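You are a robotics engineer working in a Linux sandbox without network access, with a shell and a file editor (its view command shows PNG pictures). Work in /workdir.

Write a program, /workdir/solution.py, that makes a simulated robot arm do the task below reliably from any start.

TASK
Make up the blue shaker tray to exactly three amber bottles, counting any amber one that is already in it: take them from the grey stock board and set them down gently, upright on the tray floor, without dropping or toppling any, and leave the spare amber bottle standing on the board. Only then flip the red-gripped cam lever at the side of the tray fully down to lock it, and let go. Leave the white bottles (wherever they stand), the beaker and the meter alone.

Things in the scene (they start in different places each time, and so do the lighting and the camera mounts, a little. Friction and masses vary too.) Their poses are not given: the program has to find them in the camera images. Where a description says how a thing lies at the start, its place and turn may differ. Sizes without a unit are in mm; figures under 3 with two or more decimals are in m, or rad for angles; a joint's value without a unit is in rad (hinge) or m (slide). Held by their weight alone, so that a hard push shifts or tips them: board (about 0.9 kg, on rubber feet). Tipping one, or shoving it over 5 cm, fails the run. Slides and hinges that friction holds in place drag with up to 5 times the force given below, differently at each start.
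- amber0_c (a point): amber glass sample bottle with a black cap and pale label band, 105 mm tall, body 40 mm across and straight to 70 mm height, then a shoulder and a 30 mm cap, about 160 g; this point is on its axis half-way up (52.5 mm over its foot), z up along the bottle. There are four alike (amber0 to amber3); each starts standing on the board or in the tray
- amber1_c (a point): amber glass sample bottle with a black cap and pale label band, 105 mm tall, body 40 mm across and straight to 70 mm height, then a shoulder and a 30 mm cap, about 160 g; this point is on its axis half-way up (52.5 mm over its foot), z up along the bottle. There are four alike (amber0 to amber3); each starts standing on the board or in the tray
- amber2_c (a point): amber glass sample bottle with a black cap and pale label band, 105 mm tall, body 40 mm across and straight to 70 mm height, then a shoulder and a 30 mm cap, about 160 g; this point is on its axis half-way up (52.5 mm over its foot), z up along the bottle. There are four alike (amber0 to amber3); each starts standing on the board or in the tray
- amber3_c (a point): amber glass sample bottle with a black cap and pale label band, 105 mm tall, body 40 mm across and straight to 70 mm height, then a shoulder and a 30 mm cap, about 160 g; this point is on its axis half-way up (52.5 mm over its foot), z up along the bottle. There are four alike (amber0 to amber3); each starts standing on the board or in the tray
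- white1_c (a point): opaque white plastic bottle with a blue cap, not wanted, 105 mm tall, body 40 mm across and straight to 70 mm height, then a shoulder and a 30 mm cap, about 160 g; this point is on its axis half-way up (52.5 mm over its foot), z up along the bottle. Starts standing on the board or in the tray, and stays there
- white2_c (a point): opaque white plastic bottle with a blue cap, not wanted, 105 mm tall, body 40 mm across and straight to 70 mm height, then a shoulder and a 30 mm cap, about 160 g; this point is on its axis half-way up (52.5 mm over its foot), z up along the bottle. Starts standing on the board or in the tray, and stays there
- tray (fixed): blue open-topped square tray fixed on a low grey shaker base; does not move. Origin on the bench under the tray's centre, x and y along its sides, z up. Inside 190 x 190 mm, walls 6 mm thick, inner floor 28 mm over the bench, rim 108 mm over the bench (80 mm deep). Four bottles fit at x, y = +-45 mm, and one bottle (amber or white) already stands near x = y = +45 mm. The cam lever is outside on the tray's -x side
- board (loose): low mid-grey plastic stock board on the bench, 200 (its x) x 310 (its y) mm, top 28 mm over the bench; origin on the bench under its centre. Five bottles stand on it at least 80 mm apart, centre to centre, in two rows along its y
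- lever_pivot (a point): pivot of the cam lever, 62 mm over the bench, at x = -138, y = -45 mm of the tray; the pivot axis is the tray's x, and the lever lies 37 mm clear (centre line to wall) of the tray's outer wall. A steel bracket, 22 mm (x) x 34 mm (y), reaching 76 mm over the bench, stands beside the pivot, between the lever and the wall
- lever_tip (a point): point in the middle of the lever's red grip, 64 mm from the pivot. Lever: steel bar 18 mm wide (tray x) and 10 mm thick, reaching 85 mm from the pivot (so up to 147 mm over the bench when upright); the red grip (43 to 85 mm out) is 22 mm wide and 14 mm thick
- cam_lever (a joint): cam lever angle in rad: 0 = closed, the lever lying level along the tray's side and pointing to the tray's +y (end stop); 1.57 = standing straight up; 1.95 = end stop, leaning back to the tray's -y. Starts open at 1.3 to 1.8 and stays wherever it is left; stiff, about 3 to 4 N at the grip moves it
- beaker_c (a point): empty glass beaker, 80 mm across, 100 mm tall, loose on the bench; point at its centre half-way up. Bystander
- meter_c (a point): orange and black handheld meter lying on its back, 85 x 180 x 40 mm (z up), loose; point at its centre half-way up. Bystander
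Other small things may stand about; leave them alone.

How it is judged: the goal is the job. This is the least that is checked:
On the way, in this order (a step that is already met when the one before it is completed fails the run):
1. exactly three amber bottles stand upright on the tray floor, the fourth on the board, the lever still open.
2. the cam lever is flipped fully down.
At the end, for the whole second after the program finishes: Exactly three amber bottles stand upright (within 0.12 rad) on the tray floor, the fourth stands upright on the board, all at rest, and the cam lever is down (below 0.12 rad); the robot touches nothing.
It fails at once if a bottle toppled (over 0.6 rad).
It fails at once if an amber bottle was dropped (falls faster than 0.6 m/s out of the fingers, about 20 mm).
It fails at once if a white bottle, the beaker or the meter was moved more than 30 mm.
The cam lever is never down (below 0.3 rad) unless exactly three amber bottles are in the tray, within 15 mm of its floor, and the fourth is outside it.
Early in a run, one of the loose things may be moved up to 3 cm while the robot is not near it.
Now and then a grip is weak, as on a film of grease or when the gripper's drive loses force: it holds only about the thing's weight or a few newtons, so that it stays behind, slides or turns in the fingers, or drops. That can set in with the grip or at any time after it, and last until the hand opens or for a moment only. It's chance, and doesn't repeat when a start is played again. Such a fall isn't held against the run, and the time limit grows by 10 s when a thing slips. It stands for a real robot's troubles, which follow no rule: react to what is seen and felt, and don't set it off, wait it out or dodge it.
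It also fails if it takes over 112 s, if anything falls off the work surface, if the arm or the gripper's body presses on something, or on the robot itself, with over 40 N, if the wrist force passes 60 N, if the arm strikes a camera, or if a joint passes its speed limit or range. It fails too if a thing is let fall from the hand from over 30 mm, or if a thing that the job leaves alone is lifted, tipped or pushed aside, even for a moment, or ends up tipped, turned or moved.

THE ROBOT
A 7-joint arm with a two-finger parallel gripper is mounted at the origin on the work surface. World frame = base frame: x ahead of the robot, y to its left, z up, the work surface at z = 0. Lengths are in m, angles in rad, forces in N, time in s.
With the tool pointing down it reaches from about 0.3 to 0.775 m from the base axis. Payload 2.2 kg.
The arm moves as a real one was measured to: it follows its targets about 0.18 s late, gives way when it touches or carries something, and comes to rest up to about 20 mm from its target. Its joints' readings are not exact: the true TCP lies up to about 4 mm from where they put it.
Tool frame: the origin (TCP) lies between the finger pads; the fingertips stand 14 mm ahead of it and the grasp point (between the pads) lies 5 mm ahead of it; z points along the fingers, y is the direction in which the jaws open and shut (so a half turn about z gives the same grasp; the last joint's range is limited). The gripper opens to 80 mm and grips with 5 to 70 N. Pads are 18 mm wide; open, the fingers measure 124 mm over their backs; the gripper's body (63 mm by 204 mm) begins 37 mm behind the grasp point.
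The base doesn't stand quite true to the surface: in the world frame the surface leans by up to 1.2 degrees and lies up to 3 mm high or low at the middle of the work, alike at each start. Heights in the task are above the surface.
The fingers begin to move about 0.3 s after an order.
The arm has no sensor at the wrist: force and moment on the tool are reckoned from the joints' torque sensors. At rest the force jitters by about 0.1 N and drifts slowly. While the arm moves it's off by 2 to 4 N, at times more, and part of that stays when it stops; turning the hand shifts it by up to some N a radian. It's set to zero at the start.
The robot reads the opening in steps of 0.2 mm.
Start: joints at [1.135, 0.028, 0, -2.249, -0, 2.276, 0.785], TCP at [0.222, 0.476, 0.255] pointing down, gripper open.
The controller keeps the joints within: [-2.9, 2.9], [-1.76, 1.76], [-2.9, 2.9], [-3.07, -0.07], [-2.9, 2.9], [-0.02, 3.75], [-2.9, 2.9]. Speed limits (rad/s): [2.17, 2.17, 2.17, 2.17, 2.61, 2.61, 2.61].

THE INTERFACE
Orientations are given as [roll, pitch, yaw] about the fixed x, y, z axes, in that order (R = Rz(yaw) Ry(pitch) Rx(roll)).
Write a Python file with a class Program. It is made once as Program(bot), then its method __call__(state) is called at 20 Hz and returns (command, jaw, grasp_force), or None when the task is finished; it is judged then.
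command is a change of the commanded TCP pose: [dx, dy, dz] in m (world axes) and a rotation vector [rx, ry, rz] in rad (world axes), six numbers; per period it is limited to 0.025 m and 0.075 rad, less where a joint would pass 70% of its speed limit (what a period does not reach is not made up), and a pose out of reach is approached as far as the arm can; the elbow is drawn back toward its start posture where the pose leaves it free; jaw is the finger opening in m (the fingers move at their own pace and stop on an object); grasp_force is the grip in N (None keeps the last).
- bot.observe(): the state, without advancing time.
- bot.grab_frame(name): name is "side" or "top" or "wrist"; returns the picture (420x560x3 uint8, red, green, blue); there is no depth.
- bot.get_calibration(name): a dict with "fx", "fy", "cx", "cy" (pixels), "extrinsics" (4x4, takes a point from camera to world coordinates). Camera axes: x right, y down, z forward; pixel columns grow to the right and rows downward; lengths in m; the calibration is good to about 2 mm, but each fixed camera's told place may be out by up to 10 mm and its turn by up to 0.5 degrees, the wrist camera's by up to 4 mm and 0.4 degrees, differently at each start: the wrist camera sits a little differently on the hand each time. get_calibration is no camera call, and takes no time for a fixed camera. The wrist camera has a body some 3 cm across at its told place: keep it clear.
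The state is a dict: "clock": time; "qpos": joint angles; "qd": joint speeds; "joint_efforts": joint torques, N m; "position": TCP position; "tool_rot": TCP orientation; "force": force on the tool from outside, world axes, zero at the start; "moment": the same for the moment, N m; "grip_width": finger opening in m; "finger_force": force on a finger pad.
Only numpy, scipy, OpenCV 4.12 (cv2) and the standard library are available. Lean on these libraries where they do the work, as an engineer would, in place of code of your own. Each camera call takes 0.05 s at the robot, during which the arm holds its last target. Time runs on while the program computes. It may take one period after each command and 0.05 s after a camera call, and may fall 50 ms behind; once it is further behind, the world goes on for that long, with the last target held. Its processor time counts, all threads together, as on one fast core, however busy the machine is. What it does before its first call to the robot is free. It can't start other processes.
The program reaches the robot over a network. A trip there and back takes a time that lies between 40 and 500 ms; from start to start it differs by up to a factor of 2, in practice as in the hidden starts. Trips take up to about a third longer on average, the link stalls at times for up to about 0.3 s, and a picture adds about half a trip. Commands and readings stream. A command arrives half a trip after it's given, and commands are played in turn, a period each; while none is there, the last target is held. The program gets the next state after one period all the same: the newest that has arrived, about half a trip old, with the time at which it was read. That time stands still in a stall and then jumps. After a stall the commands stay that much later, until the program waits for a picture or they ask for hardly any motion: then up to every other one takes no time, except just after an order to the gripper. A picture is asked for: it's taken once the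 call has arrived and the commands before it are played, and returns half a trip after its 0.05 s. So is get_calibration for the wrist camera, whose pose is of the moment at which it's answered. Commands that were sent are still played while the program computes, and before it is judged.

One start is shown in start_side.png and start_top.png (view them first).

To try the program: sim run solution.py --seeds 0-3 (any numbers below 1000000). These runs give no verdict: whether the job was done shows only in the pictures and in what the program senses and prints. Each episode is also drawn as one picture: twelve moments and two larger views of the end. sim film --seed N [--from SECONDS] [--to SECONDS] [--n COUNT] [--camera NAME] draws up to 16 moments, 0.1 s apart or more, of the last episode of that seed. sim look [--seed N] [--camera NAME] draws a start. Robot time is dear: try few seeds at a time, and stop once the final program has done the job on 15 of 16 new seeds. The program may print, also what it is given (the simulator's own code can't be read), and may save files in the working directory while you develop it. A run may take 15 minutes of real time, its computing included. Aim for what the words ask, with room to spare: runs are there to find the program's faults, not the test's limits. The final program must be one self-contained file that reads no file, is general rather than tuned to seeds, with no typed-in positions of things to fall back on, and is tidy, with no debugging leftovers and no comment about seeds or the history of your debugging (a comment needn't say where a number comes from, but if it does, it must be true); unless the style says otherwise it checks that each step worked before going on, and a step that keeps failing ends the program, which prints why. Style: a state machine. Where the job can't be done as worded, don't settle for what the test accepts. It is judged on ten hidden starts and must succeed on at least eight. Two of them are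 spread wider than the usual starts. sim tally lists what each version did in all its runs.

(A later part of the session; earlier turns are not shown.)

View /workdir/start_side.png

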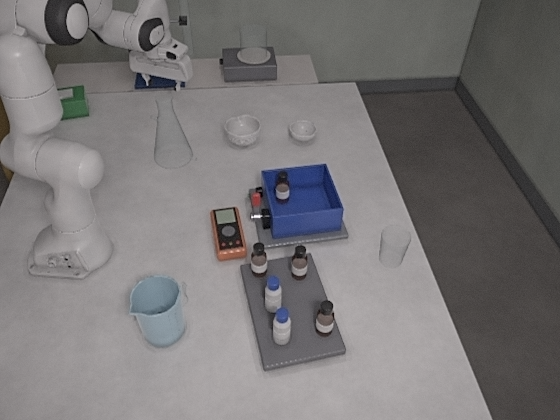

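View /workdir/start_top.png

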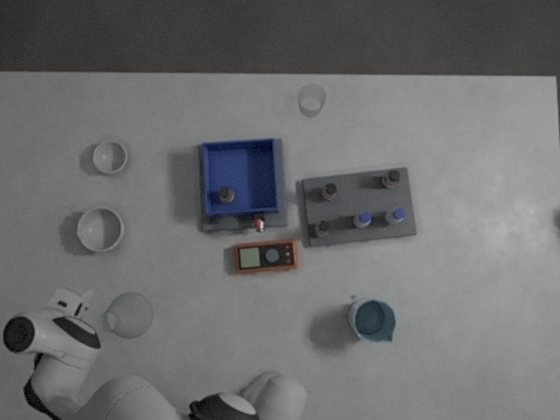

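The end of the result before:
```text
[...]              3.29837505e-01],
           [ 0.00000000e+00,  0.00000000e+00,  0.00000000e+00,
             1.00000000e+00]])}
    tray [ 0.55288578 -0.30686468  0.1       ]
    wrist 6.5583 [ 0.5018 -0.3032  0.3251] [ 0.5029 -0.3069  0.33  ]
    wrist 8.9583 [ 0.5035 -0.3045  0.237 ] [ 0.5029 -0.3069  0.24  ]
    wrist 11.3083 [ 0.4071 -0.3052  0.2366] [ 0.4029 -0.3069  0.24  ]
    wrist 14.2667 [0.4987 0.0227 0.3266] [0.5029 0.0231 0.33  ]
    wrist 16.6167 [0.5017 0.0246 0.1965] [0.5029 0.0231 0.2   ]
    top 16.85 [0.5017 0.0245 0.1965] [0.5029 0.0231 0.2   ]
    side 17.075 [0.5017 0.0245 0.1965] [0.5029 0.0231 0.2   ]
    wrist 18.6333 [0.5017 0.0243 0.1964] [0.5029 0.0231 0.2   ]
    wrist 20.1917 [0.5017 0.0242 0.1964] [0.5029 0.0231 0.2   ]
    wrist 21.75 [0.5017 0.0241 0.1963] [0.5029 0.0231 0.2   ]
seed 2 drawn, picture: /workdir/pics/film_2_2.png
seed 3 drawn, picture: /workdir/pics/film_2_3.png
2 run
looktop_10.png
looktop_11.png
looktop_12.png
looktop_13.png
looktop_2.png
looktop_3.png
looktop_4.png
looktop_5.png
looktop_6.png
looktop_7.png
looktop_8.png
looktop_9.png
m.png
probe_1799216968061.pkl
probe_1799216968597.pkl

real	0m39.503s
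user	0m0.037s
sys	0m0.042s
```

```bash
cd /workdir; cat > v.py <<'E'
import pickle,glob,cv2,numpy as np
from scipy.spatial.transform import Rotation as Ro
import matplotlib
E
python3 -c "import matplotlib" ; python3 - <<'E'
import pickle,glob,cv2,numpy as np
from scipy.spatial.transform import Rotation as Ro
np.set_printoptions(precision=4,suppress=True,linewidth=200)
for k,f in enumerate(sorted(glob.glob('d/probe_*.pkl'))):
    log,sh=pickle.load(open(f,'rb'))
    ims=[s[1][...,::-1] for s in sh if s[0]=='wrist']
    cv2.imwrite(f'd/w{k}.png',np.vstack([np.hstack(ims[i*3:i*3+3]) for i in range(3)]))
    for n,im,c,st in sh:
        if n=='wrist':
            T=np.eye(4);T[:3,:3]=Ro.from_euler('xyz',st['tool_rot']).as_matrix();T[:3,3]=st['position']
            X=np.linalg.inv(T)@c['extrinsics'];print(X[:3,3],X[:3,2],X[:3,0],st['tool_rot'],st['grip_width'],st['force'])
    if k==0:
        for st,p,R,j in log[::3]: print(round(st['clock'],2),p,(st['position']-p)*1000,st['force'],round(st['grip_width'],4))
E
```

View /workdir/d/w0.png

View /workdir/d/w1.png

```text
[ 0.0697 -0.016  -0.0781] [-0.32    0.0003  0.9474] [ 0.0003  1.     -0.0002] [-3.1416  0.0051  1.135 ] 0.08058499999999999 [-0.0607  0.0002  0.0519]
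[ 0.0697 -0.016  -0.0781] [-0.32    0.0003  0.9474] [ 0.0003  1.     -0.0002] [ 3.1382 -0.0176 -0.0086] 0.079904 [ 0.5187 -1.0719 -1.8393]
[ 0.0697 -0.016  -0.0781] [-0.3201  0.0003  0.9474] [ 0.0003  1.     -0.0002] [-3.1353  0.0046 -0.0088] 0.079904 [ 0.2582 -2.6084 -1.3997]
[ 0.0697 -0.016  -0.0781] [-0.32    0.0003  0.9474] [ 0.0003  1.     -0.0002] [-3.1265  0.0025 -0.0221] 0.079904 [ 0.0606 -3.3661 -1.8797]
[ 0.0697 -0.016  -0.0781] [-0.32    0.0003  0.9474] [ 0.0003  1.     -0.0002] [ 3.1393 -0.0205  0.0184] 0.079904 [-0.6321 -1.7537 -3.1056]
[ 0.0697 -0.016  -0.0781] [-0.32    0.0003  0.9474] [ 0.0003  1.     -0.0002] [-3.1285  0.0083  0.0132] 0.079904 [ 1.1723 -3.5385 -1.3038]
[ 0.0697 -0.016  -0.0781] [-0.32    0.0003  0.9474] [ 0.0003  1.     -0.0002] [-3.1305  0.0082  0.0133] 0.054934 [ 1.3781 -3.461  -1.2291]
[ 0.0697 -0.016  -0.0781] [-0.32    0.0003  0.9474] [ 0.0003  1.     -0.0002] [-3.1318  0.0082  0.0133] 0.029963999999999998 [ 1.3561 -3.3083 -1.0303]
[ 0.0697 -0.016  -0.0781] [-0.32    0.0003  0.9474] [ 0.0003  1.     -0.0002] [-3.1327  0.0082  0.0133] 0.000454 [ 1.2891 -3.2716 -1.0347]
0.0 [0.2214 0.4754 0.2523] [ 0.      0.     -0.2612] [0. 0. 0.] 0.0806
0.9 [0.2214 0.4754 0.2637] [ -0.0014  -0.0006 -11.5777] [-0.0707  0.0147  0.0525] 0.0806
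1.05 [0.2214 0.4754 0.2921] [  0.0022  -0.001  -40.    ] [-0.0464  0.0291 -0.0147] 0.0806
1.2 [0.2214 0.4754 0.3205] [  0.2253   0.4771 -67.4227] [-0.8579 -0.709  -1.6461] 0.0804
1.35 [0.2214 0.4754 0.3318] [  1.0704   2.2968 -64.5321] [-0.2785 -0.8469 -3.024 ] 0.0799
1.5 [0.2214 0.4753 0.3321] [  1.5298   3.5411 -34.4452] [-0.4355 -1.4419 -2.6917] 0.0799
1.65 [0.2221 0.4733 0.3321] [ 0.4827  4.7435 -9.2717] [-1.7992 -0.6986 -2.4665] 0.0799
1.8 [0.2243 0.4674 0.3321] [-2.082   9.7776 -3.0451] [-1.9448 -0.9114 -2.7222] 0.0799
1.95 [0.2284 0.4559 0.332 ] [-6.3261 21.0018 -3.2036] [-1.8422 -1.0271 -2.9201] 0.0799
2.1 [0.235  0.4377 0.332 ] [-11.3933  37.8891  -3.4479] [-2.36   -0.6638 -3.1745] 0.0799
2.25 [0.244  0.4125 0.3319] [-15.7123  57.9757  -5.2368] [-3.1173  1.0501 -2.3384] 0.0799
2.4 [0.2557 0.3801 0.3318] [-19.9452  77.0796  -6.7095] [-2.0998 -0.546  -2.6973] 0.0799
2.55 [0.2698 0.3409 0.3317] [-24.5043  94.759   -6.2779] [-1.0881  0.1378 -2.1852] 0.0799
2.7 [0.2861 0.2955 0.3316] [-28.5849 110.6357  -5.0668] [-2.3541 -0.0128 -3.8312] 0.0799
2.85 [0.3043 0.2449 0.3315] [-31.4823 124.0493  -4.1343] [ 0.4807  0.0902 -0.7819] 0.0799
3.0 [0.324  0.1903 0.3313] [-33.7434 134.1848  -3.5477] [-0.2309 -0.2959 -2.979 ] 0.0799
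3.15 [0.3446 0.133  0.3312] [-35.375  140.5132  -2.942 ] [-0.1678 -0.6375 -1.2463] 0.0799
3.3 [0.3657 0.0745 0.331 ] [-36.6049 142.9316  -2.3794] [-0.6681 -0.8248 -2.312 ] 0.0799
3.45 [0.3866 0.0162 0.3309] [-37.9605 142.0547  -1.9934] [-0.291  -0.9423 -1.912 ] 0.0799
3.6 [ 0.407  -0.0403  0.3307] [-39.5161 138.504   -1.8858] [ 0.8568  0.3806 -1.3882] 0.0799
3.75 [ 0.4262 -0.0937  0.3306] [-46.0175 132.4128  -3.9725] [ 0.1141  1.3115 -2.2573] 0.0799
3.9 [ 0.4438 -0.1427  0.3304] [-52.0104 125.5744  -1.5118] [-0.6148 -0.7844 -2.3596] 0.0799
4.05 [ 0.4594 -0.1861  0.3303] [-52.1455 115.3018   1.2265] [-1.3999 -1.0463 -2.0817] 0.0799
4.2 [ 0.4727 -0.2231  0.3302] [-48.9406 102.1102   1.6122] [-0.3585 -0.5004 -1.1627] 0.0799
4.35 [ 0.4836 -0.2531  0.3301] [-43.4554  88.2951   1.0201] [-2.0522 -2.2466 -1.852 ] 0.0799
4.5 [ 0.4918 -0.276   0.3301] [-36.5471  72.6411   0.3984] [-1.6901 -2.3246 -0.284 ] 0.0799
4.65 [ 0.4975 -0.2918  0.33  ] [-28.4743  55.801   -0.422 ] [-1.3272  0.3553 -1.8255] 0.0799
4.8 [ 0.5009 -0.3014  0.33  ] [-20.6343  38.192   -1.7362] [-1.0476 -0.0876 -1.4943] 0.0799
4.95 [ 0.5025 -0.3058  0.33  ] [-14.2739  22.6071  -2.9417] [-1.6694 -1.4376 -2.1591] 0.0799
5.1 [ 0.5029 -0.3068  0.33  ] [-9.2045 11.5468 -3.4823] [ 0.4485 -1.7819 -2.3679] 0.0799
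5.25 [ 0.5029 -0.3069  0.33  ] [-5.7724  5.3051 -3.6593] [-0.0289 -0.3598 -3.3184] 0.0799
5.4 [ 0.5029 -0.3069  0.33  ] [-4.055   3.1106 -3.6732] [-0.0586 -0.7073 -3.0921] 0.0799
5.55 [ 0.5029 -0.3069  0.33  ] [-3.2907  3.042  -3.5716] [ 0.0947 -0.8339 -3.1699] 0.0799
5.7 [ 0.5029 -0.3069  0.33  ] [-2.7663  3.1813 -3.7265] [ 0.3356 -1.0015 -3.0378] 0.0799
5.85 [ 0.5029 -0.3069  0.33  ] [-2.3967  3.3032 -4.0291] [ 0.6053 -1.3174 -2.8003] 0.0799
6.0 [ 0.5029 -0.3069  0.33  ] [-2.0601  3.4035 -4.2873] [ 0.5168 -1.3024 -2.8599] 0.0799
6.15 [ 0.5029 -0.3069  0.33  ] [-1.7318  3.5133 -4.4996] [ 0.4984 -0.8987 -2.519 ] 0.0799
6.66 [ 0.5029 -0.3069  0.3276] [-1.0848  3.6902 -2.5094] [ 0.5424 -0.9648 -1.7182] 0.0799
6.81 [ 0.5029 -0.3069  0.3153] [-0.9485  3.8735  9.7705] [ 0.4247 -1.0147 -1.7377] 0.0799
6.96 [ 0.5029 -0.3069  0.2934] [-0.7877  4.1469 31.41  ] [ 0.1947 -1.117  -1.6134] 0.0799
7.11 [ 0.5029 -0.3069  0.2686] [-1.0006  3.9908 52.438 ] [ 0.4508 -2.5015  0.0197] 0.0799
7.26 [ 0.5029 -0.3069  0.2493] [-0.8041  3.1126 57.04  ] [ 1.3359 -2.9425  0.2663] 0.0799
7.41 [ 0.5029 -0.3069  0.2408] [-0.3909  2.2125 40.2673] [-0.3555 -2.2817 -1.1712] 0.0799
7.56 [ 0.5029 -0.3069  0.24  ] [-0.5262  1.8346 16.0087] [ 0.724  -3.2919 -2.3702] 0.0799
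7.71 [ 0.5029 -0.3069  0.24  ] [-0.5109  1.6389  2.2606] [ 1.036  -2.5649 -0.6827] 0.0799
7.86 [ 0.5029 -0.3069  0.24  ] [-0.4233  1.6631 -1.4837] [ 0.6547 -2.4698 -0.9019] 0.0799
8.01 [ 0.5029 -0.3069  0.24  ] [-0.2598  1.5344 -1.7316] [ 0.6877 -2.489  -0.7846] 0.0799
8.16 [ 0.5029 -0.3069  0.24  ] [-0.1203  1.6154 -2.0062] [ 0.5957 -2.6743 -0.8971] 0.0799
8.31 [ 0.5029 -0.3069  0.24  ] [ 0.0648  1.8249 -2.2627] [ 0.5111 -2.9243 -0.8175] 0.0799
8.46 [ 0.5029 -0.3069  0.24  ] [ 0.2344  2.018  -2.493 ] [ 0.3596 -3.1111 -1.0548] 0.0799
9.01 [ 0.502  -0.3069  0.24  ] [ 1.4401  2.3933 -3.0437] [ 0.2941 -2.6082 -1.4626] 0.0799
9.16 [ 0.4925 -0.3069  0.24  ] [10.9982  2.4823 -3.0494] [ 0.1664 -2.5976 -1.4323] 0.0799
9.31 [ 0.4711 -0.3069  0.24  ] [32.3932  2.5015 -3.1229] [ 0.1382 -2.3343 -1.3848] 0.0799
9.46 [ 0.4436 -0.3069  0.24  ] [57.3891  1.0553 -4.2771] [ 1.3425 -1.985  -1.8979] 0.0799
9.61 [ 0.4192 -0.3069  0.24  ] [68.9507 -1.4081 -6.8168] [ 2.5067 -2.2147 -1.9978] 0.0799
9.76 [ 0.4055 -0.3069  0.24  ] [58.9685 -3.8244 -7.5307] [ 1.87   -3.0622 -1.1747] 0.0799
9.91 [ 0.4029 -0.3069  0.24  ] [34.7675 -4.6753 -6.0056] [ 0.8058 -2.9828 -1.9587] 0.0799
10.06 [ 0.4029 -0.3069  0.24  ] [14.313  -3.1847 -3.9673] [ 0.5825 -1.8125 -1.8114] 0.0799
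10.21 [ 0.4029 -0.3069  0.24  ] [ 5.2236 -0.7315 -2.7624] [ 0.8929 -2.7898 -1.6669] 0.0799
10.36 [ 0.4029 -0.3069  0.24  ] [ 3.9512  0.9166 -2.9826] [ 0.922  -3.8596 -1.9238] 0.0799
10.51 [ 0.4029 -0.3069  0.24  ] [ 4.2396  1.705  -3.3865] [-0.0023 -3.5301 -1.7227] 0.0799
10.66 [ 0.4029 -0.3069  0.24  ] [ 4.2706  1.7406 -3.4012] [ 0.0658 -3.4315 -1.7982] 0.0799
10.81 [ 0.4029 -0.3069  0.24  ] [ 4.1812  1.6183 -3.4093] [ 0.0703 -3.4584 -1.8673] 0.0799
10.96 [ 0.4029 -0.3068  0.24  ] [ 4.137   1.4999 -3.4413] [-0.011  -3.3228 -1.7503] 0.0799
11.46 [ 0.4045 -0.3016  0.2414] [ 2.6073 -3.6494 -4.8706] [ 0.0231 -3.3831 -1.986 ] 0.0799
11.61 [ 0.4102 -0.2827  0.2466] [ -3.0377 -22.4375 -10.028 ] [-0.1771 -3.348  -1.9847] 0.0799
11.76 [ 0.4209 -0.2475  0.2562] [-12.3503 -55.4362 -19.5711] [-1.1284 -4.4195 -2.4082] 0.0799
11.91 [ 0.4357 -0.1985  0.2695] [-22.348  -93.7807 -31.0175] [-0.5881 -4.1457 -4.202 ] 0.0799
12.06 [ 0.4529 -0.1419  0.285 ] [ -29.0178 -125.5621  -40.1558] [-1.3526 -5.5388 -3.0247] 0.0799
12.21 [ 0.4701 -0.0852  0.3005] [ -29.9268 -137.0952  -43.6721] [-1.0732 -4.1403 -2.7587] 0.0799
12.36 [ 0.4849 -0.0363  0.3138] [ -26.9554 -127.9999  -40.4927] [-0.8653 -4.5089 -1.9509] 0.0799
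12.51 [ 0.4956 -0.0011  0.3234] [ -24.5138 -102.3224  -34.7926] [-1.2003 -2.3003 -3.5723] 0.0799
12.66 [0.5013 0.0178 0.3286] [-19.8165 -67.3981 -26.1273] [-0.5707 -3.8897 -3.2727] 0.0799
12.81 [0.5029 0.023  0.33  ] [-12.9649 -32.8791 -15.0505] [-1.4434 -2.3268 -0.5027] 0.0799
12.96 [0.5029 0.0231 0.33  ] [-8.4543 -9.6507 -5.4773] [ 0.1297 -2.5018 -3.2557] 0.0799
13.11 [0.5029 0.0231 0.33  ] [-5.9532 -1.2161 -1.7993] [-0.7484 -2.5625 -3.3634] 0.0799
13.26 [0.5029 0.0231 0.33  ] [-4.7459 -0.6668 -2.4828] [-1.1017 -2.951  -3.1902] 0.0799
13.41 [0.5029 0.0231 0.33  ] [-4.3008 -1.5289 -3.5561] [-0.6773 -2.0711 -3.2976] 0.0799
13.56 [0.5029 0.0231 0.33  ] [-4.1365 -1.5414 -3.742 ] [-0.7367 -1.7513 -3.0463] 0.0799
13.71 [0.5029 0.0231 0.33  ] [-4.1415 -1.1256 -3.5649] [-0.4213 -1.9226 -3.2405] 0.0799
13.86 [0.5029 0.0231 0.33  ] [-4.1519 -0.8082 -3.406 ] [-0.5434 -2.0747 -3.1296] 0.0799
14.37 [0.5029 0.0231 0.3265] [-4.1657 -0.4671  0.068 ] [-0.4815 -1.7892 -3.109 ] 0.0799
14.52 [0.5029 0.0231 0.3088] [-4.1664 -0.5057 17.7858] [-0.6023 -1.7907 -3.0932] 0.0799
14.67 [0.5029 0.0231 0.2771] [-4.1867 -0.3401 48.6009] [-0.9116 -1.3426 -2.6959] 0.0799
14.82 [0.5029 0.0231 0.2413] [-3.8993  0.1827 77.2432] [-0.8944 -2.4202 -1.0059] 0.0799
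14.97 [0.5029 0.0231 0.2135] [-1.788   0.7388 82.0861] [-1.4458 -1.5468 -0.9637] 0.0799
15.12 [0.5029 0.0231 0.2011] [-1.1414  1.0904 57.7865] [ 0.6365 -4.0807 -1.2384] 0.0799
15.27 [0.5029 0.0231 0.2   ] [-1.6172  1.0658 23.459 ] [ 0.2844 -2.0851 -0.688 ] 0.0799
15.42 [0.5029 0.0231 0.2   ] [-1.7615  1.2125  1.7902] [ 0.5621 -3.4957 -1.8559] 0.0799
15.57 [0.5029 0.0231 0.2   ] [-1.426   1.337  -3.5142] [ 0.8293 -3.6652 -1.9961] 0.0799
15.72 [0.5029 0.0231 0.2   ] [-1.2449  1.5402 -3.4545] [ 1.2248 -3.4093 -1.3607] 0.0799
15.87 [0.5029 0.0231 0.2   ] [-1.204   1.6306 -3.4566] [ 1.3057 -3.477  -1.3638] 0.0799
16.02 [0.5029 0.0231 0.2   ] [-1.2024  1.5614 -3.4756] [ 1.2886 -3.5647 -1.3135] 0.0799
16.17 [0.5029 0.0231 0.2   ] [-1.2054  1.495  -3.4995] [ 1.2909 -3.5365 -1.3696] 0.0799
17.12 [0.5029 0.0231 0.2   ] [-1.2071  1.3525 -3.5419] [ 1.0551 -3.5407 -1.3364] 0.0799
17.27 [0.5029 0.0231 0.2   ] [-1.2077  1.356  -3.5434] [ 1.0657 -3.4792 -1.358 ] 0.0799
17.43 [0.5029 0.0231 0.2   ] [-1.2075  1.3196 -3.5501] [ 0.91   -3.3816 -1.2555] 0.0799
17.57 [0.5029 0.0231 0.2   ] [-1.2072  1.3162 -3.5612] [ 0.9451 -3.3249 -1.2861] 0.076
17.73 [0.5029 0.0231 0.2   ] [-1.2069  1.3221 -3.5714] [ 1.0283 -3.327  -1.2581] 0.0617
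17.88 [0.5029 0.0231 0.2   ] [-1.2058  1.3004 -3.5795] [ 1.107  -3.2343 -1.2849] 0.0554
18.02 [0.5029 0.0231 0.2   ] [-1.2029  1.2724 -3.5866] [ 1.0599 -3.2539 -1.2436] 0.0549
18.18 [0.5029 0.0231 0.2   ] [-1.1979  1.2431 -3.5924] [ 1.1105 -3.281  -1.1727] 0.0549
18.68 [0.5029 0.0231 0.2   ] [-1.1983  1.1944 -3.613 ] [ 1.3259 -3.4096 -1.1574] 0.0549
18.83 [0.5029 0.0231 0.2   ] [-1.196   1.1699 -3.6123] [ 1.4569 -3.3706 -1.232 ] 0.0549
18.98 [0.5029 0.0231 0.2   ] [-1.1944  1.1272 -3.6162] [ 1.3517 -3.3522 -1.232 ] 0.0549
19.13 [0.5029 0.0231 0.2   ] [-1.1936  1.1243 -3.618 ] [ 1.3315 -3.3143 -1.2358] 0.0508
19.28 [0.5029 0.0231 0.2   ] [-1.195   1.1327 -3.6262] [ 1.294  -3.4295 -1.1407] 0.0368
19.43 [0.5029 0.0231 0.2   ] [-1.1943  1.1202 -3.6318] [ 1.3006 -3.483  -1.0591] 0.0304
19.58 [0.5029 0.0231 0.2   ] [-1.1919  1.0993 -3.6326] [ 1.3339 -3.4818 -1.171 ] 0.03
19.73 [0.5029 0.0231 0.2   ] [-1.1919  1.077  -3.6372] [ 1.3512 -3.4414 -1.1367] 0.03
20.24 [0.5029 0.0231 0.2   ] [-1.1899  1.0481 -3.6444] [ 1.3116 -3.2781 -1.0993] 0.03
20.39 [0.5029 0.0231 0.2   ] [-1.1884  1.0306 -3.6472] [ 1.2376 -3.3241 -1.0478] 0.03
20.54 [0.5029 0.0231 0.2   ] [-1.1858  1.0058 -3.646 ] [ 1.3369 -3.239  -1.1611] 0.03
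20.69 [0.5029 0.0231 0.2   ] [-1.1871  1.0027 -3.648 ] [ 1.3143 -3.2585 -1.1365] 0.0252
20.84 [0.5029 0.0231 0.2   ] [-1.1856  1.0083 -3.6475] [ 1.2786 -3.2687 -1.1631] 0.0109
20.99 [0.5029 0.0231 0.2   ] [-1.1865  0.9991 -3.6543] [ 1.3008 -3.233  -1.1584] 0.0007
21.14 [0.5029 0.0231 0.2   ] [-1.1871  0.9867 -3.6537] [ 1.2819 -3.196  -1.0995] 0.0005
21.29 [0.5029 0.0231 0.2   ] [-1.1864  0.9735 -3.6551] [ 1.2241 -3.298  -1.062 ] 0.0005
21.8 [0.5059 0.0231 0.2   ] [-4.1838  0.9545 -3.6581] [ 1.3237 -3.2959 -1.0897] 0.0005
21.95 [0.5059 0.0231 0.2   ] [-4.1808  0.9447 -3.6567] [ 1.3231 -3.2876 -1.0245] 0.0005
22.1 [0.5059 0.0231 0.2   ] [-3.9926  0.8842 -3.5819] [ 1.1927 -3.1421 -1.2416] 0.0005
22.25 [0.5059 0.0231 0.2   ] [-3.9017  0.8224 -3.5442] [ 1.2301 -3.218  -1.2851] 0.0005
22.4 [0.5059 0.0231 0.2   ] [-3.8941  0.8227 -3.5435] [ 1.1649 -3.204  -1.2287] 0.0005
22.55 [0.5074 0.0231 0.2   ] [-5.3951  0.828  -3.5446] [ 1.214  -3.232  -1.1856] 0.0005
22.7 [0.5089 0.0231 0.2   ] [-6.8938  0.8221 -3.5445] [ 1.1592 -3.1637 -1.2053] 0.0005
22.85 [0.5089 0.0231 0.2   ] [-6.7852  0.7992 -3.4864] [ 1.1924 -3.0438 -1.3996] 0.0005
23.0 [0.5089 0.0231 0.2   ] [-6.3077  0.7371 -3.0727] [ 1.4707 -3.1859 -1.4213] 0.0005
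23.15 [0.5089 0.0231 0.2   ] [-6.1119  0.7108 -2.8999] [ 1.5713 -3.0719 -1.5994] 0.0005
23.3 [0.5089 0.0231 0.2   ] [-6.1086  0.7153 -2.8964] [ 1.6426 -3.0874 -1.6122] 0.0005
23.45 [0.5089 0.0261 0.2   ] [-6.11   -2.2806 -2.8994] [ 1.5635 -3.0639 -1.6022] 0.0005
23.6 [0.5089 0.0261 0.2   ] [-6.1118 -2.1954 -2.8959] [ 1.6739 -3.2936 -1.6557] 0.0005
23.75 [0.5089 0.0261 0.2   ] [-6.1548 -0.5589 -2.8628] [ 1.5173 -3.1394 -1.5013] 0.0005
23.9 [0.5089 0.0261 0.2   ] [-6.2018  0.7174 -2.8458] [ 1.1634 -3.4745 -1.1324] 0.0005
24.05 [0.5089 0.0261 0.2   ] [-6.2031  0.7611 -2.8459] [ 1.2861 -3.5097 -1.0664] 0.0005
24.2 [0.5089 0.0291 0.2   ] [-6.1926 -2.4214 -2.8437] [ 1.0459 -3.2531 -1.1265] 0.0005
24.35 [0.5089 0.0291 0.2   ] [-6.1869 -2.4914 -2.8421] [ 1.04   -3.0562 -1.147 ] 0.0005
24.5 [0.5089 0.0291 0.2   ] [-6.1963 -1.3943 -2.7978] [ 1.2821 -3.6403 -1.3151] 0.0005
24.65 [0.5089 0.0291 0.2   ] [-6.2431  0.4094 -2.7458] [ 1.3227 -3.6271 -1.3597] 0.0005
24.8 [0.5089 0.0291 0.2   ] [-6.2577  0.7536 -2.7411] [ 1.0745 -3.8007 -1.375 ] 0.0005
24.95 [0.5089 0.0291 0.2015] [-6.2513  0.6157 -4.2443] [ 1.0371 -3.5829 -1.3415] 0.0005
25.1 [0.5089 0.0291 0.203 ] [-6.2431  0.4995 -5.7439] [ 0.9368 -3.2782 -1.3039] 0.0005
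25.25 [0.5089 0.0291 0.203 ] [-5.9587  0.4897 -5.489 ] [ 0.7787 -2.9048 -1.5757] 0.0005
25.4 [0.5089 0.0291 0.203 ] [-4.9293  0.589  -4.5601] [ 0.4307 -2.9805 -1.7469] 0.0005
25.55 [0.5089 0.0291 0.203 ] [-4.6365  0.6208 -4.2958] [ 0.3196 -2.8643 -1.932 ] 0.0005
25.7 [0.5089 0.0291 0.203 ] [-4.635   0.6142 -4.2941] [ 0.3519 -2.9342 -1.9806] 0.0005
25.85 [0.5089 0.0291 0.206 ] [-4.6336  0.6066 -7.2942] [ 0.3264 -2.937  -1.8999] 0.0005
26.0 [0.5089 0.0291 0.206 ] [-4.5899  0.6066 -7.2552] [ 0.1858 -2.8484 -2.1149] 0.0005
26.15 [0.5089 0.0291 0.206 ] [-3.6695  0.6857 -6.4215] [ 0.3088 -2.1249 -2.1985] 0.0005
26.3 [0.5089 0.0291 0.206 ] [-3.1233  0.7261 -5.9238] [-0.1848 -2.1995 -2.462 ] 0.0005
26.45 [0.5089 0.0291 0.206 ] [-3.0946  0.7231 -5.8977] [-0.144  -2.1416 -2.4753] 0.0005
[ 0.0697 -0.016  -0.0781] [-0.32    0.0003  0.9474] [ 0.0003  1.     -0.0002] [-3.1416  0.0051  1.135 ] 0.08058499999999999 [ 0.0856 -0.0343 -0.0859]
[ 0.0697 -0.016  -0.0781] [-0.32    0.0003  0.9474] [ 0.0003  1.     -0.0002] [-3.1383 -0.0162  0.0194] 0.079904 [ 0.1321 -3.4081  2.9058]
[ 0.0697 -0.016  -0.0781] [-0.32    0.0003  0.9474] [ 0.0003  1.     -0.0002] [3.1376 0.007  0.0168] 0.079904 [-1.8981 -1.9019  2.0641]
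[ 0.0697 -0.016  -0.0781] [-0.32    0.0003  0.9474] [ 0.0003  1.     -0.0002] [-3.1372  0.0158  0.0126] 0.079904 [ 0.1022 -2.3804 -0.4226]
[ 0.0697 -0.016  -0.0781] [-0.32    0.0003  0.9474] [ 0.0003  1.     -0.0002] [ 3.1328 -0.0184 -0.0143] 0.079904 [-2.1722 -3.1208  0.849 ]
[ 0.0697 -0.016  -0.0781] [-0.32    0.0003  0.9474] [ 0.0003  1.     -0.0002] [ 3.1298  0.0092 -0.0132] 0.079904 [ 0.2908 -1.8284 -0.7988]
[ 0.0697 -0.016  -0.0781] [-0.32    0.0003  0.9474] [ 0.0003  1.     -0.0002] [ 3.1362  0.0084 -0.0136] 0.054934 [ 0.1483 -2.0027 -0.7956]
[ 0.0697 -0.016  -0.0781] [-0.32    0.0003  0.9474] [ 0.0003  1.     -0.0002] [ 3.1403  0.0079 -0.0138] 0.029963999999999998 [ 0.107  -1.9192 -0.6341]
[ 0.0697 -0.016  -0.0781] [-0.32    0.0003  0.9474] [ 0.0003  1.     -0.0002] [-3.1403  0.0076 -0.0139] 0.000454 [-0.0619 -1.7857 -1.0738]
Traceback (most recent call last):
  File "<string>", line 1, in <module>
    import matplotlib
ModuleNotFoundError: No module named 'matplotlib'
```

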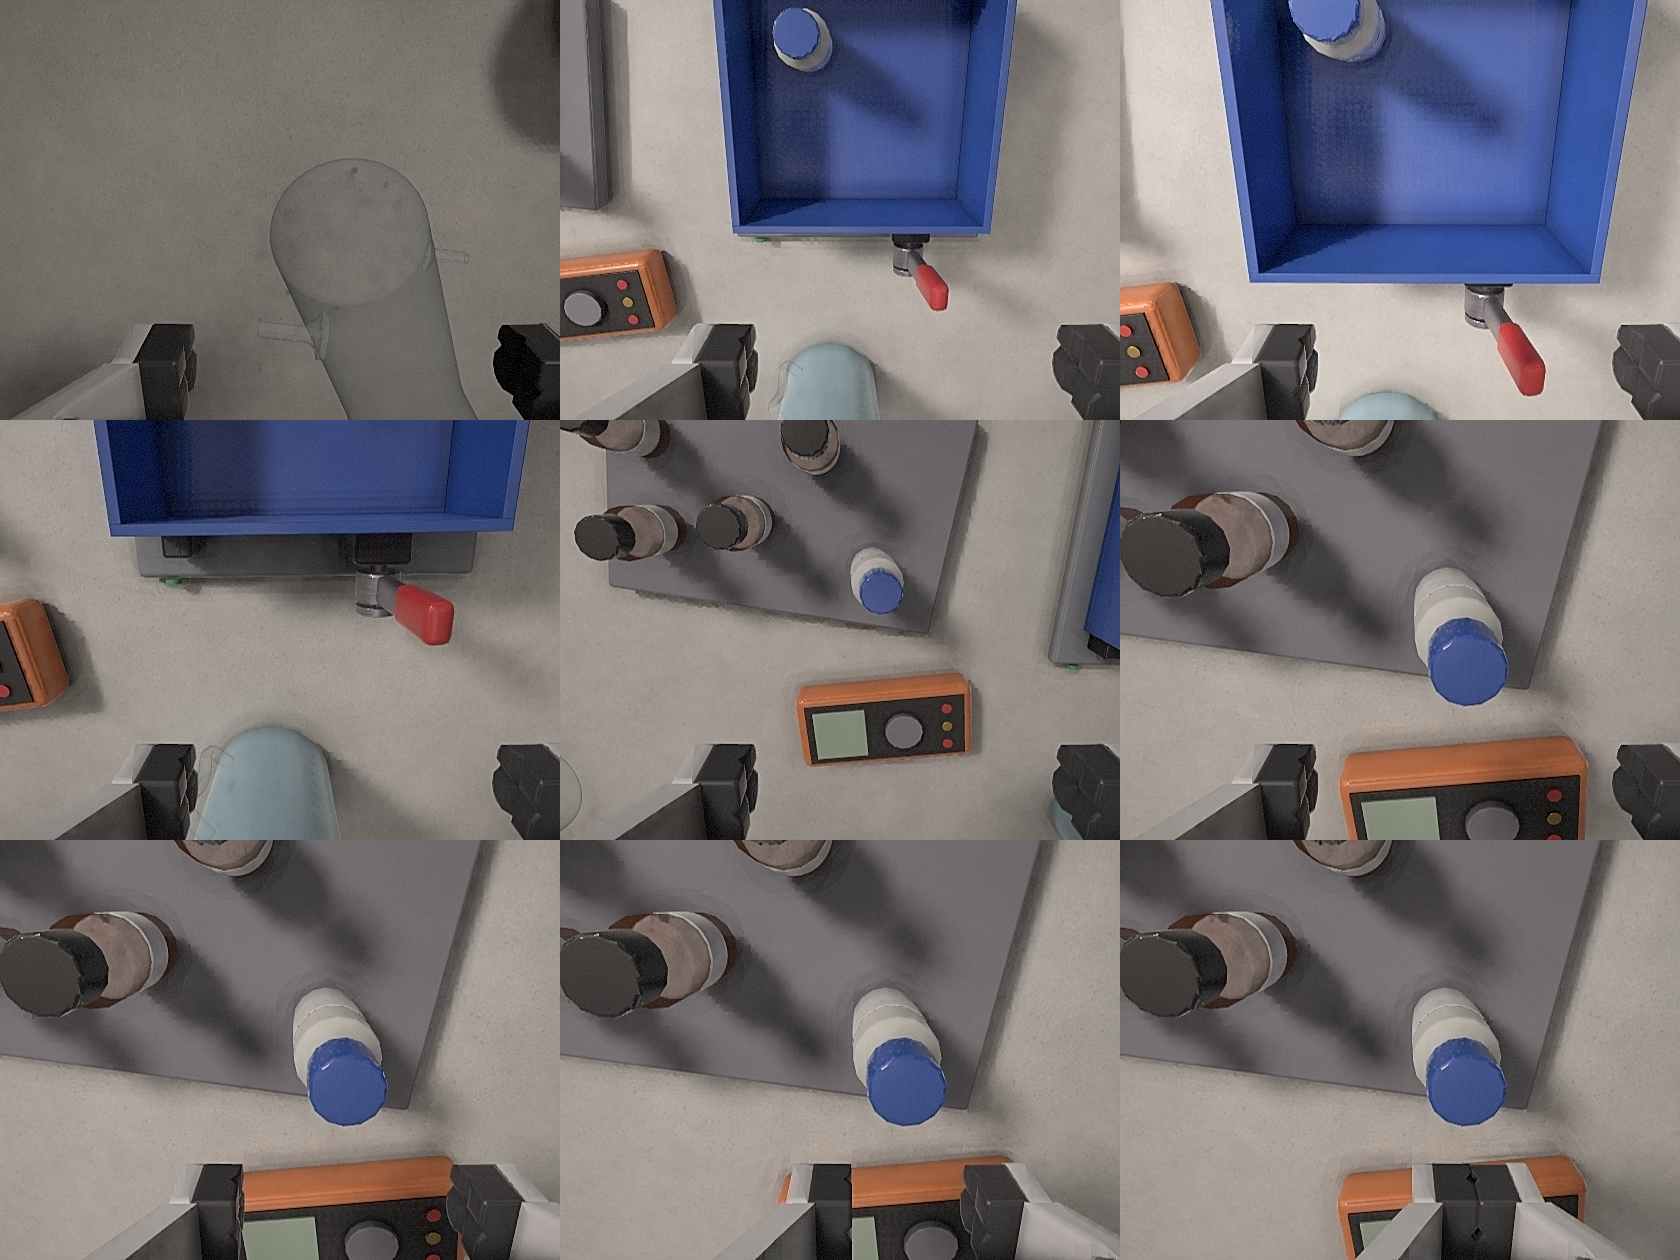

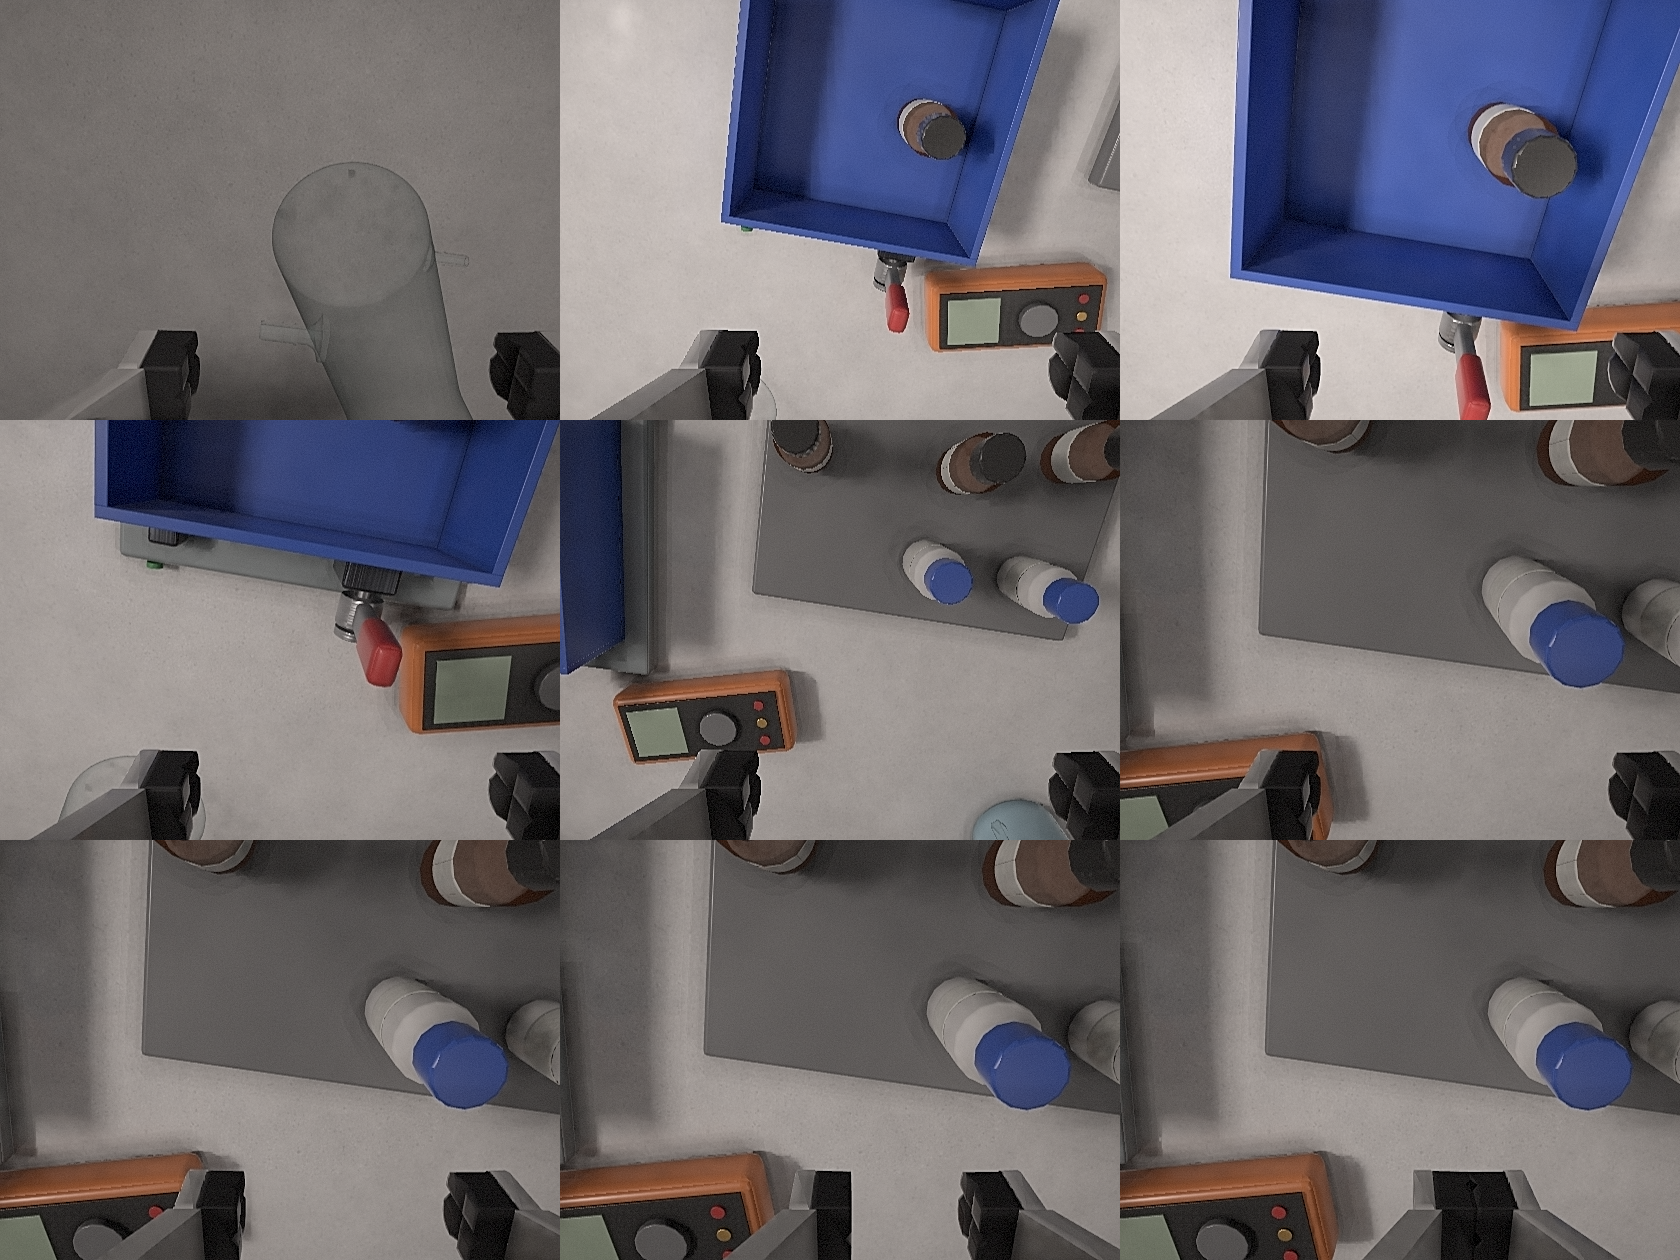

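```bash
cd /workdir; rm v.py; for s in $(seq 20 51); do p=$(sim look --seed $s --camera wrist | awk '{print $2}'); cp $p d/lookw_$s.png; done
python3 -c "
import cv2,numpy as np
im=[cv2.imread(f'd/lookw_{s}.png') for s in range(20,52)]
im=[cv2.resize(np.hstack([i[300:,110:220],i[300:,460:]]),None,fx=2,fy=2) for i in im]
cv2.imwrite('d/m.png',np.vstack([np.hstack(im[i*4:i*4+4]) for i in range(6)]))"
```

View /workdir/d/m.png

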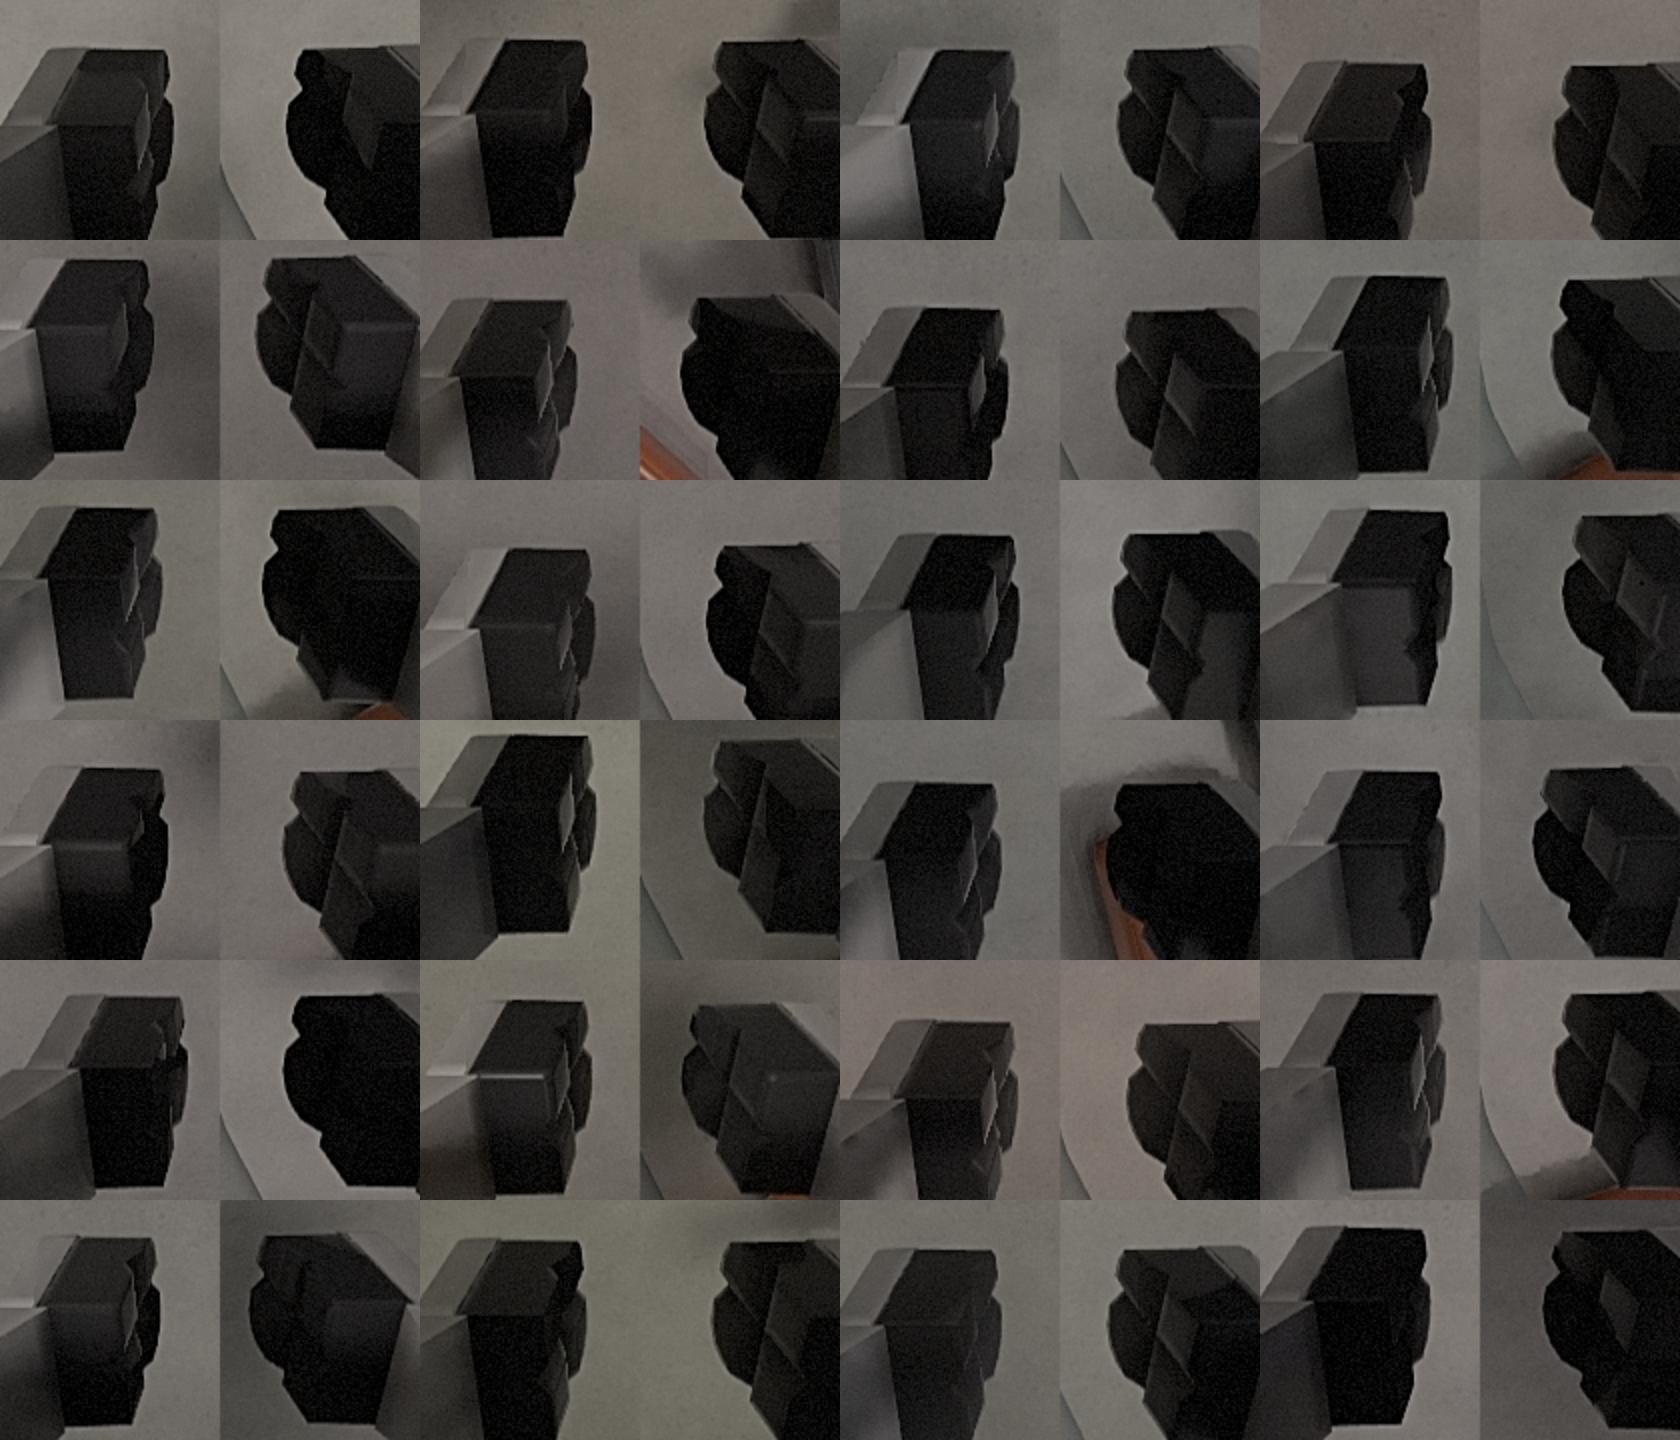

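```bash
cd /workdir; cat > t1.py <<'E'
import cv2,numpy as np
np.set_printoptions(precision=4,suppress=True,linewidth=200)
def corners(im):
    g=cv2.GaussianBlur(im.max(2).astype(np.float32),(0,0),1.0)
    out=[]
    for (u0,u1,s) in ((130,230,1),(460,560,-1)):
        w=g[290:400,u0:u1][:,::s]
        thr=0.5*(np.percentile(w,15)+np.percentile(w,70))
        n,l,st,_=cv2.connectedComponentsWithStats(cv2.morphologyEx((w<thr).astype(np.uint8),cv2.MORPH_OPEN,np.ones((5,5))))
        m=l==1+np.argmax(st[1:,4])
        r=np.nonzero(m.sum(1)>20)[0][0]
        c=np.nonzero(m[r+7])[0][-1]
        prof=w[r-4:r+6,c-25:c-8].mean(1); d=np.maximum(-np.diff(prof),0)**2; rr=r-3.5+(d*np.arange(9)).sum()/d.sum()
        prof=w[r+5:r+10,c-4:c+6].mean(0); d=np.maximum(np.diff(prof),0)**2; cc=c-3.5+(d*np.arange(9)).sum()/d.sum()
        out+=[u0+cc if s>0 else u1-1-cc,290+rr]
    return out
A=np.array([corners(cv2.imread(f'd/lookw_{s}.png')) for s in range(20,52)])
print(np.c_[A,A[:,2]-A[:,0]]);print(A.mean(0),A.std(0))
f=403.765;cx=285.527;cy=210.141
R=np.array([[0.0003,1,-0.0002],[0,0,0],[-0.32,0.0003,0.9474]]);R[1]=np.cross(R[2],R[0]);R=R.T
P=[]
for a in A:
    Z=f*0.0806/(a[2]-a[0]);P.append(R@(np.array([((a[0]+a[2])/2-cx)/f,((a[1]+a[3])/2-cy)/f,1])*Z)+[0.0697,-0.016,-0.0781])
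P=np.array(P)*1000;print(P,P.mean(0),P.std(0))
E
python3 t1.py
```

```text
[[193.7728 324.2141 498.0734 323.8386 304.3006]
 [192.8241 319.4668 497.7794 320.2321 304.9553]
 [196.5496 324.5578 493.2391 324.1808 296.6895]
 [192.9212 331.3142 501.8964 332.3959 308.9752]
 [183.5952 309.2379 482.6712 308.4247 299.076 ]
 [184.5128 329.6027 485.7198 328.5174 301.207 ]
 [190.5541 333.8059 492.7446 335.0435 302.1905]
 [203.4848 317.7056 500.3203 319.3885 296.8354]
 [188.0296 313.4781 485.685  314.3142 297.6554]
 [194.4306 334.0166 497.8651 332.3289 303.4346]
 [196.8565 327.1288 491.0036 326.4437 294.147 ]
 [203.5268 314.915  507.5751 317.288  304.0483]
 [191.1751 323.6228 496.5797 325.3908 305.4046]
 [194.504  307.3199 497.1561 309.9743 302.652 ]
 [187.4818 331.2449 487.6689 331.608  300.1871]
 [199.8819 325.2563 491.8989 323.7753 292.017 ]
 [200.6729 317.8738 496.456  317.4112 295.7831]
 [192.9251 319.8289 484.8942 322.2147 291.9691]
 [195.5401 330.5659 498.6724 331.481  303.1323]
 [198.873  316.5783 502.0489 316.381  303.1758]
 [187.0893 318.3663 479.5346 317.1434 292.4452]
 [190.5009 319.8455 501.3869 320.5011 310.886 ]
 [187.6695 324.4029 488.7522 324.2897 301.0827]
 [192.3046 313.6885 496.4818 315.2974 304.1771]
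 [181.5138 327.8173 489.9241 328.309  308.4103]
 [194.315  326.233  491.1147 327.1962 296.7997]
 [192.6029 314.8616 494.8972 313.7749 302.2943]
 [192.8239 311.1494 488.3204 312.3751 295.4965]
 [185.5197 307.2686 485.0322 309.1608 299.5125]
 [198.6651 315.6722 501.977  316.3521 303.3119]
 [199.0137 322.3816 501.9414 323.3079 302.9277]
 [192.1708 313.0859 484.5442 312.1863 292.3735]]
[193.0094 320.8284 493.558  321.2665] [5.4604 7.5441 6.8284 7.3006]
[[ 6.9043  0.0358 13.5639]
 [ 8.0849 -0.1631 13.7204]
 [ 5.205   0.1677 15.8856]
 [ 5.9196  0.1812 11.5235]
 [ 9.6858 -3.1318 16.4763]
 [ 4.9823 -2.691  14.0749]
 [ 3.8379 -0.9915 13.3166]
 [ 6.735   2.0624 16.3449]
 [ 8.1004 -2.0617 16.4885]
 [ 4.4233  0.1418 13.048 ]
 [ 4.02    0.0434 16.4861]
 [ 8.8432  2.6009 14.3117]
 [ 7.011  -0.562  13.192 ]
 [10.4424  0.0975 15.3738]
 [ 4.1607 -1.9854 14.1846]
 [ 4.1348  0.7014 17.3765]
 [ 6.7443  1.217  16.76  ]
 [ 5.0373 -1.2232 17.7011]
 [ 4.8997  0.4126 13.3217]
 [ 8.5724  1.3013 14.5457]
 [ 5.9951 -2.7902 17.8336]
 [ 9.1808 -0.2987 11.9418]
 [ 6.1513 -1.8573 14.5165]
 [ 9.2719 -0.3636 14.4095]
 [ 6.7407 -2.8444 12.0053]
 [ 4.6254 -0.43   15.647 ]
 [ 8.9396 -0.4377 15.0006]
 [ 8.2021 -0.9467 17.3657]
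 [ 9.9307 -2.574  16.3914]
 [ 8.7175  1.2563 14.5439]
 [ 6.9179  1.3202 14.0797]
 [ 7.3168 -1.3964 18.3084]] [ 6.8667 -0.4753 14.9918] [1.9334 1.4631 1.7939]
```

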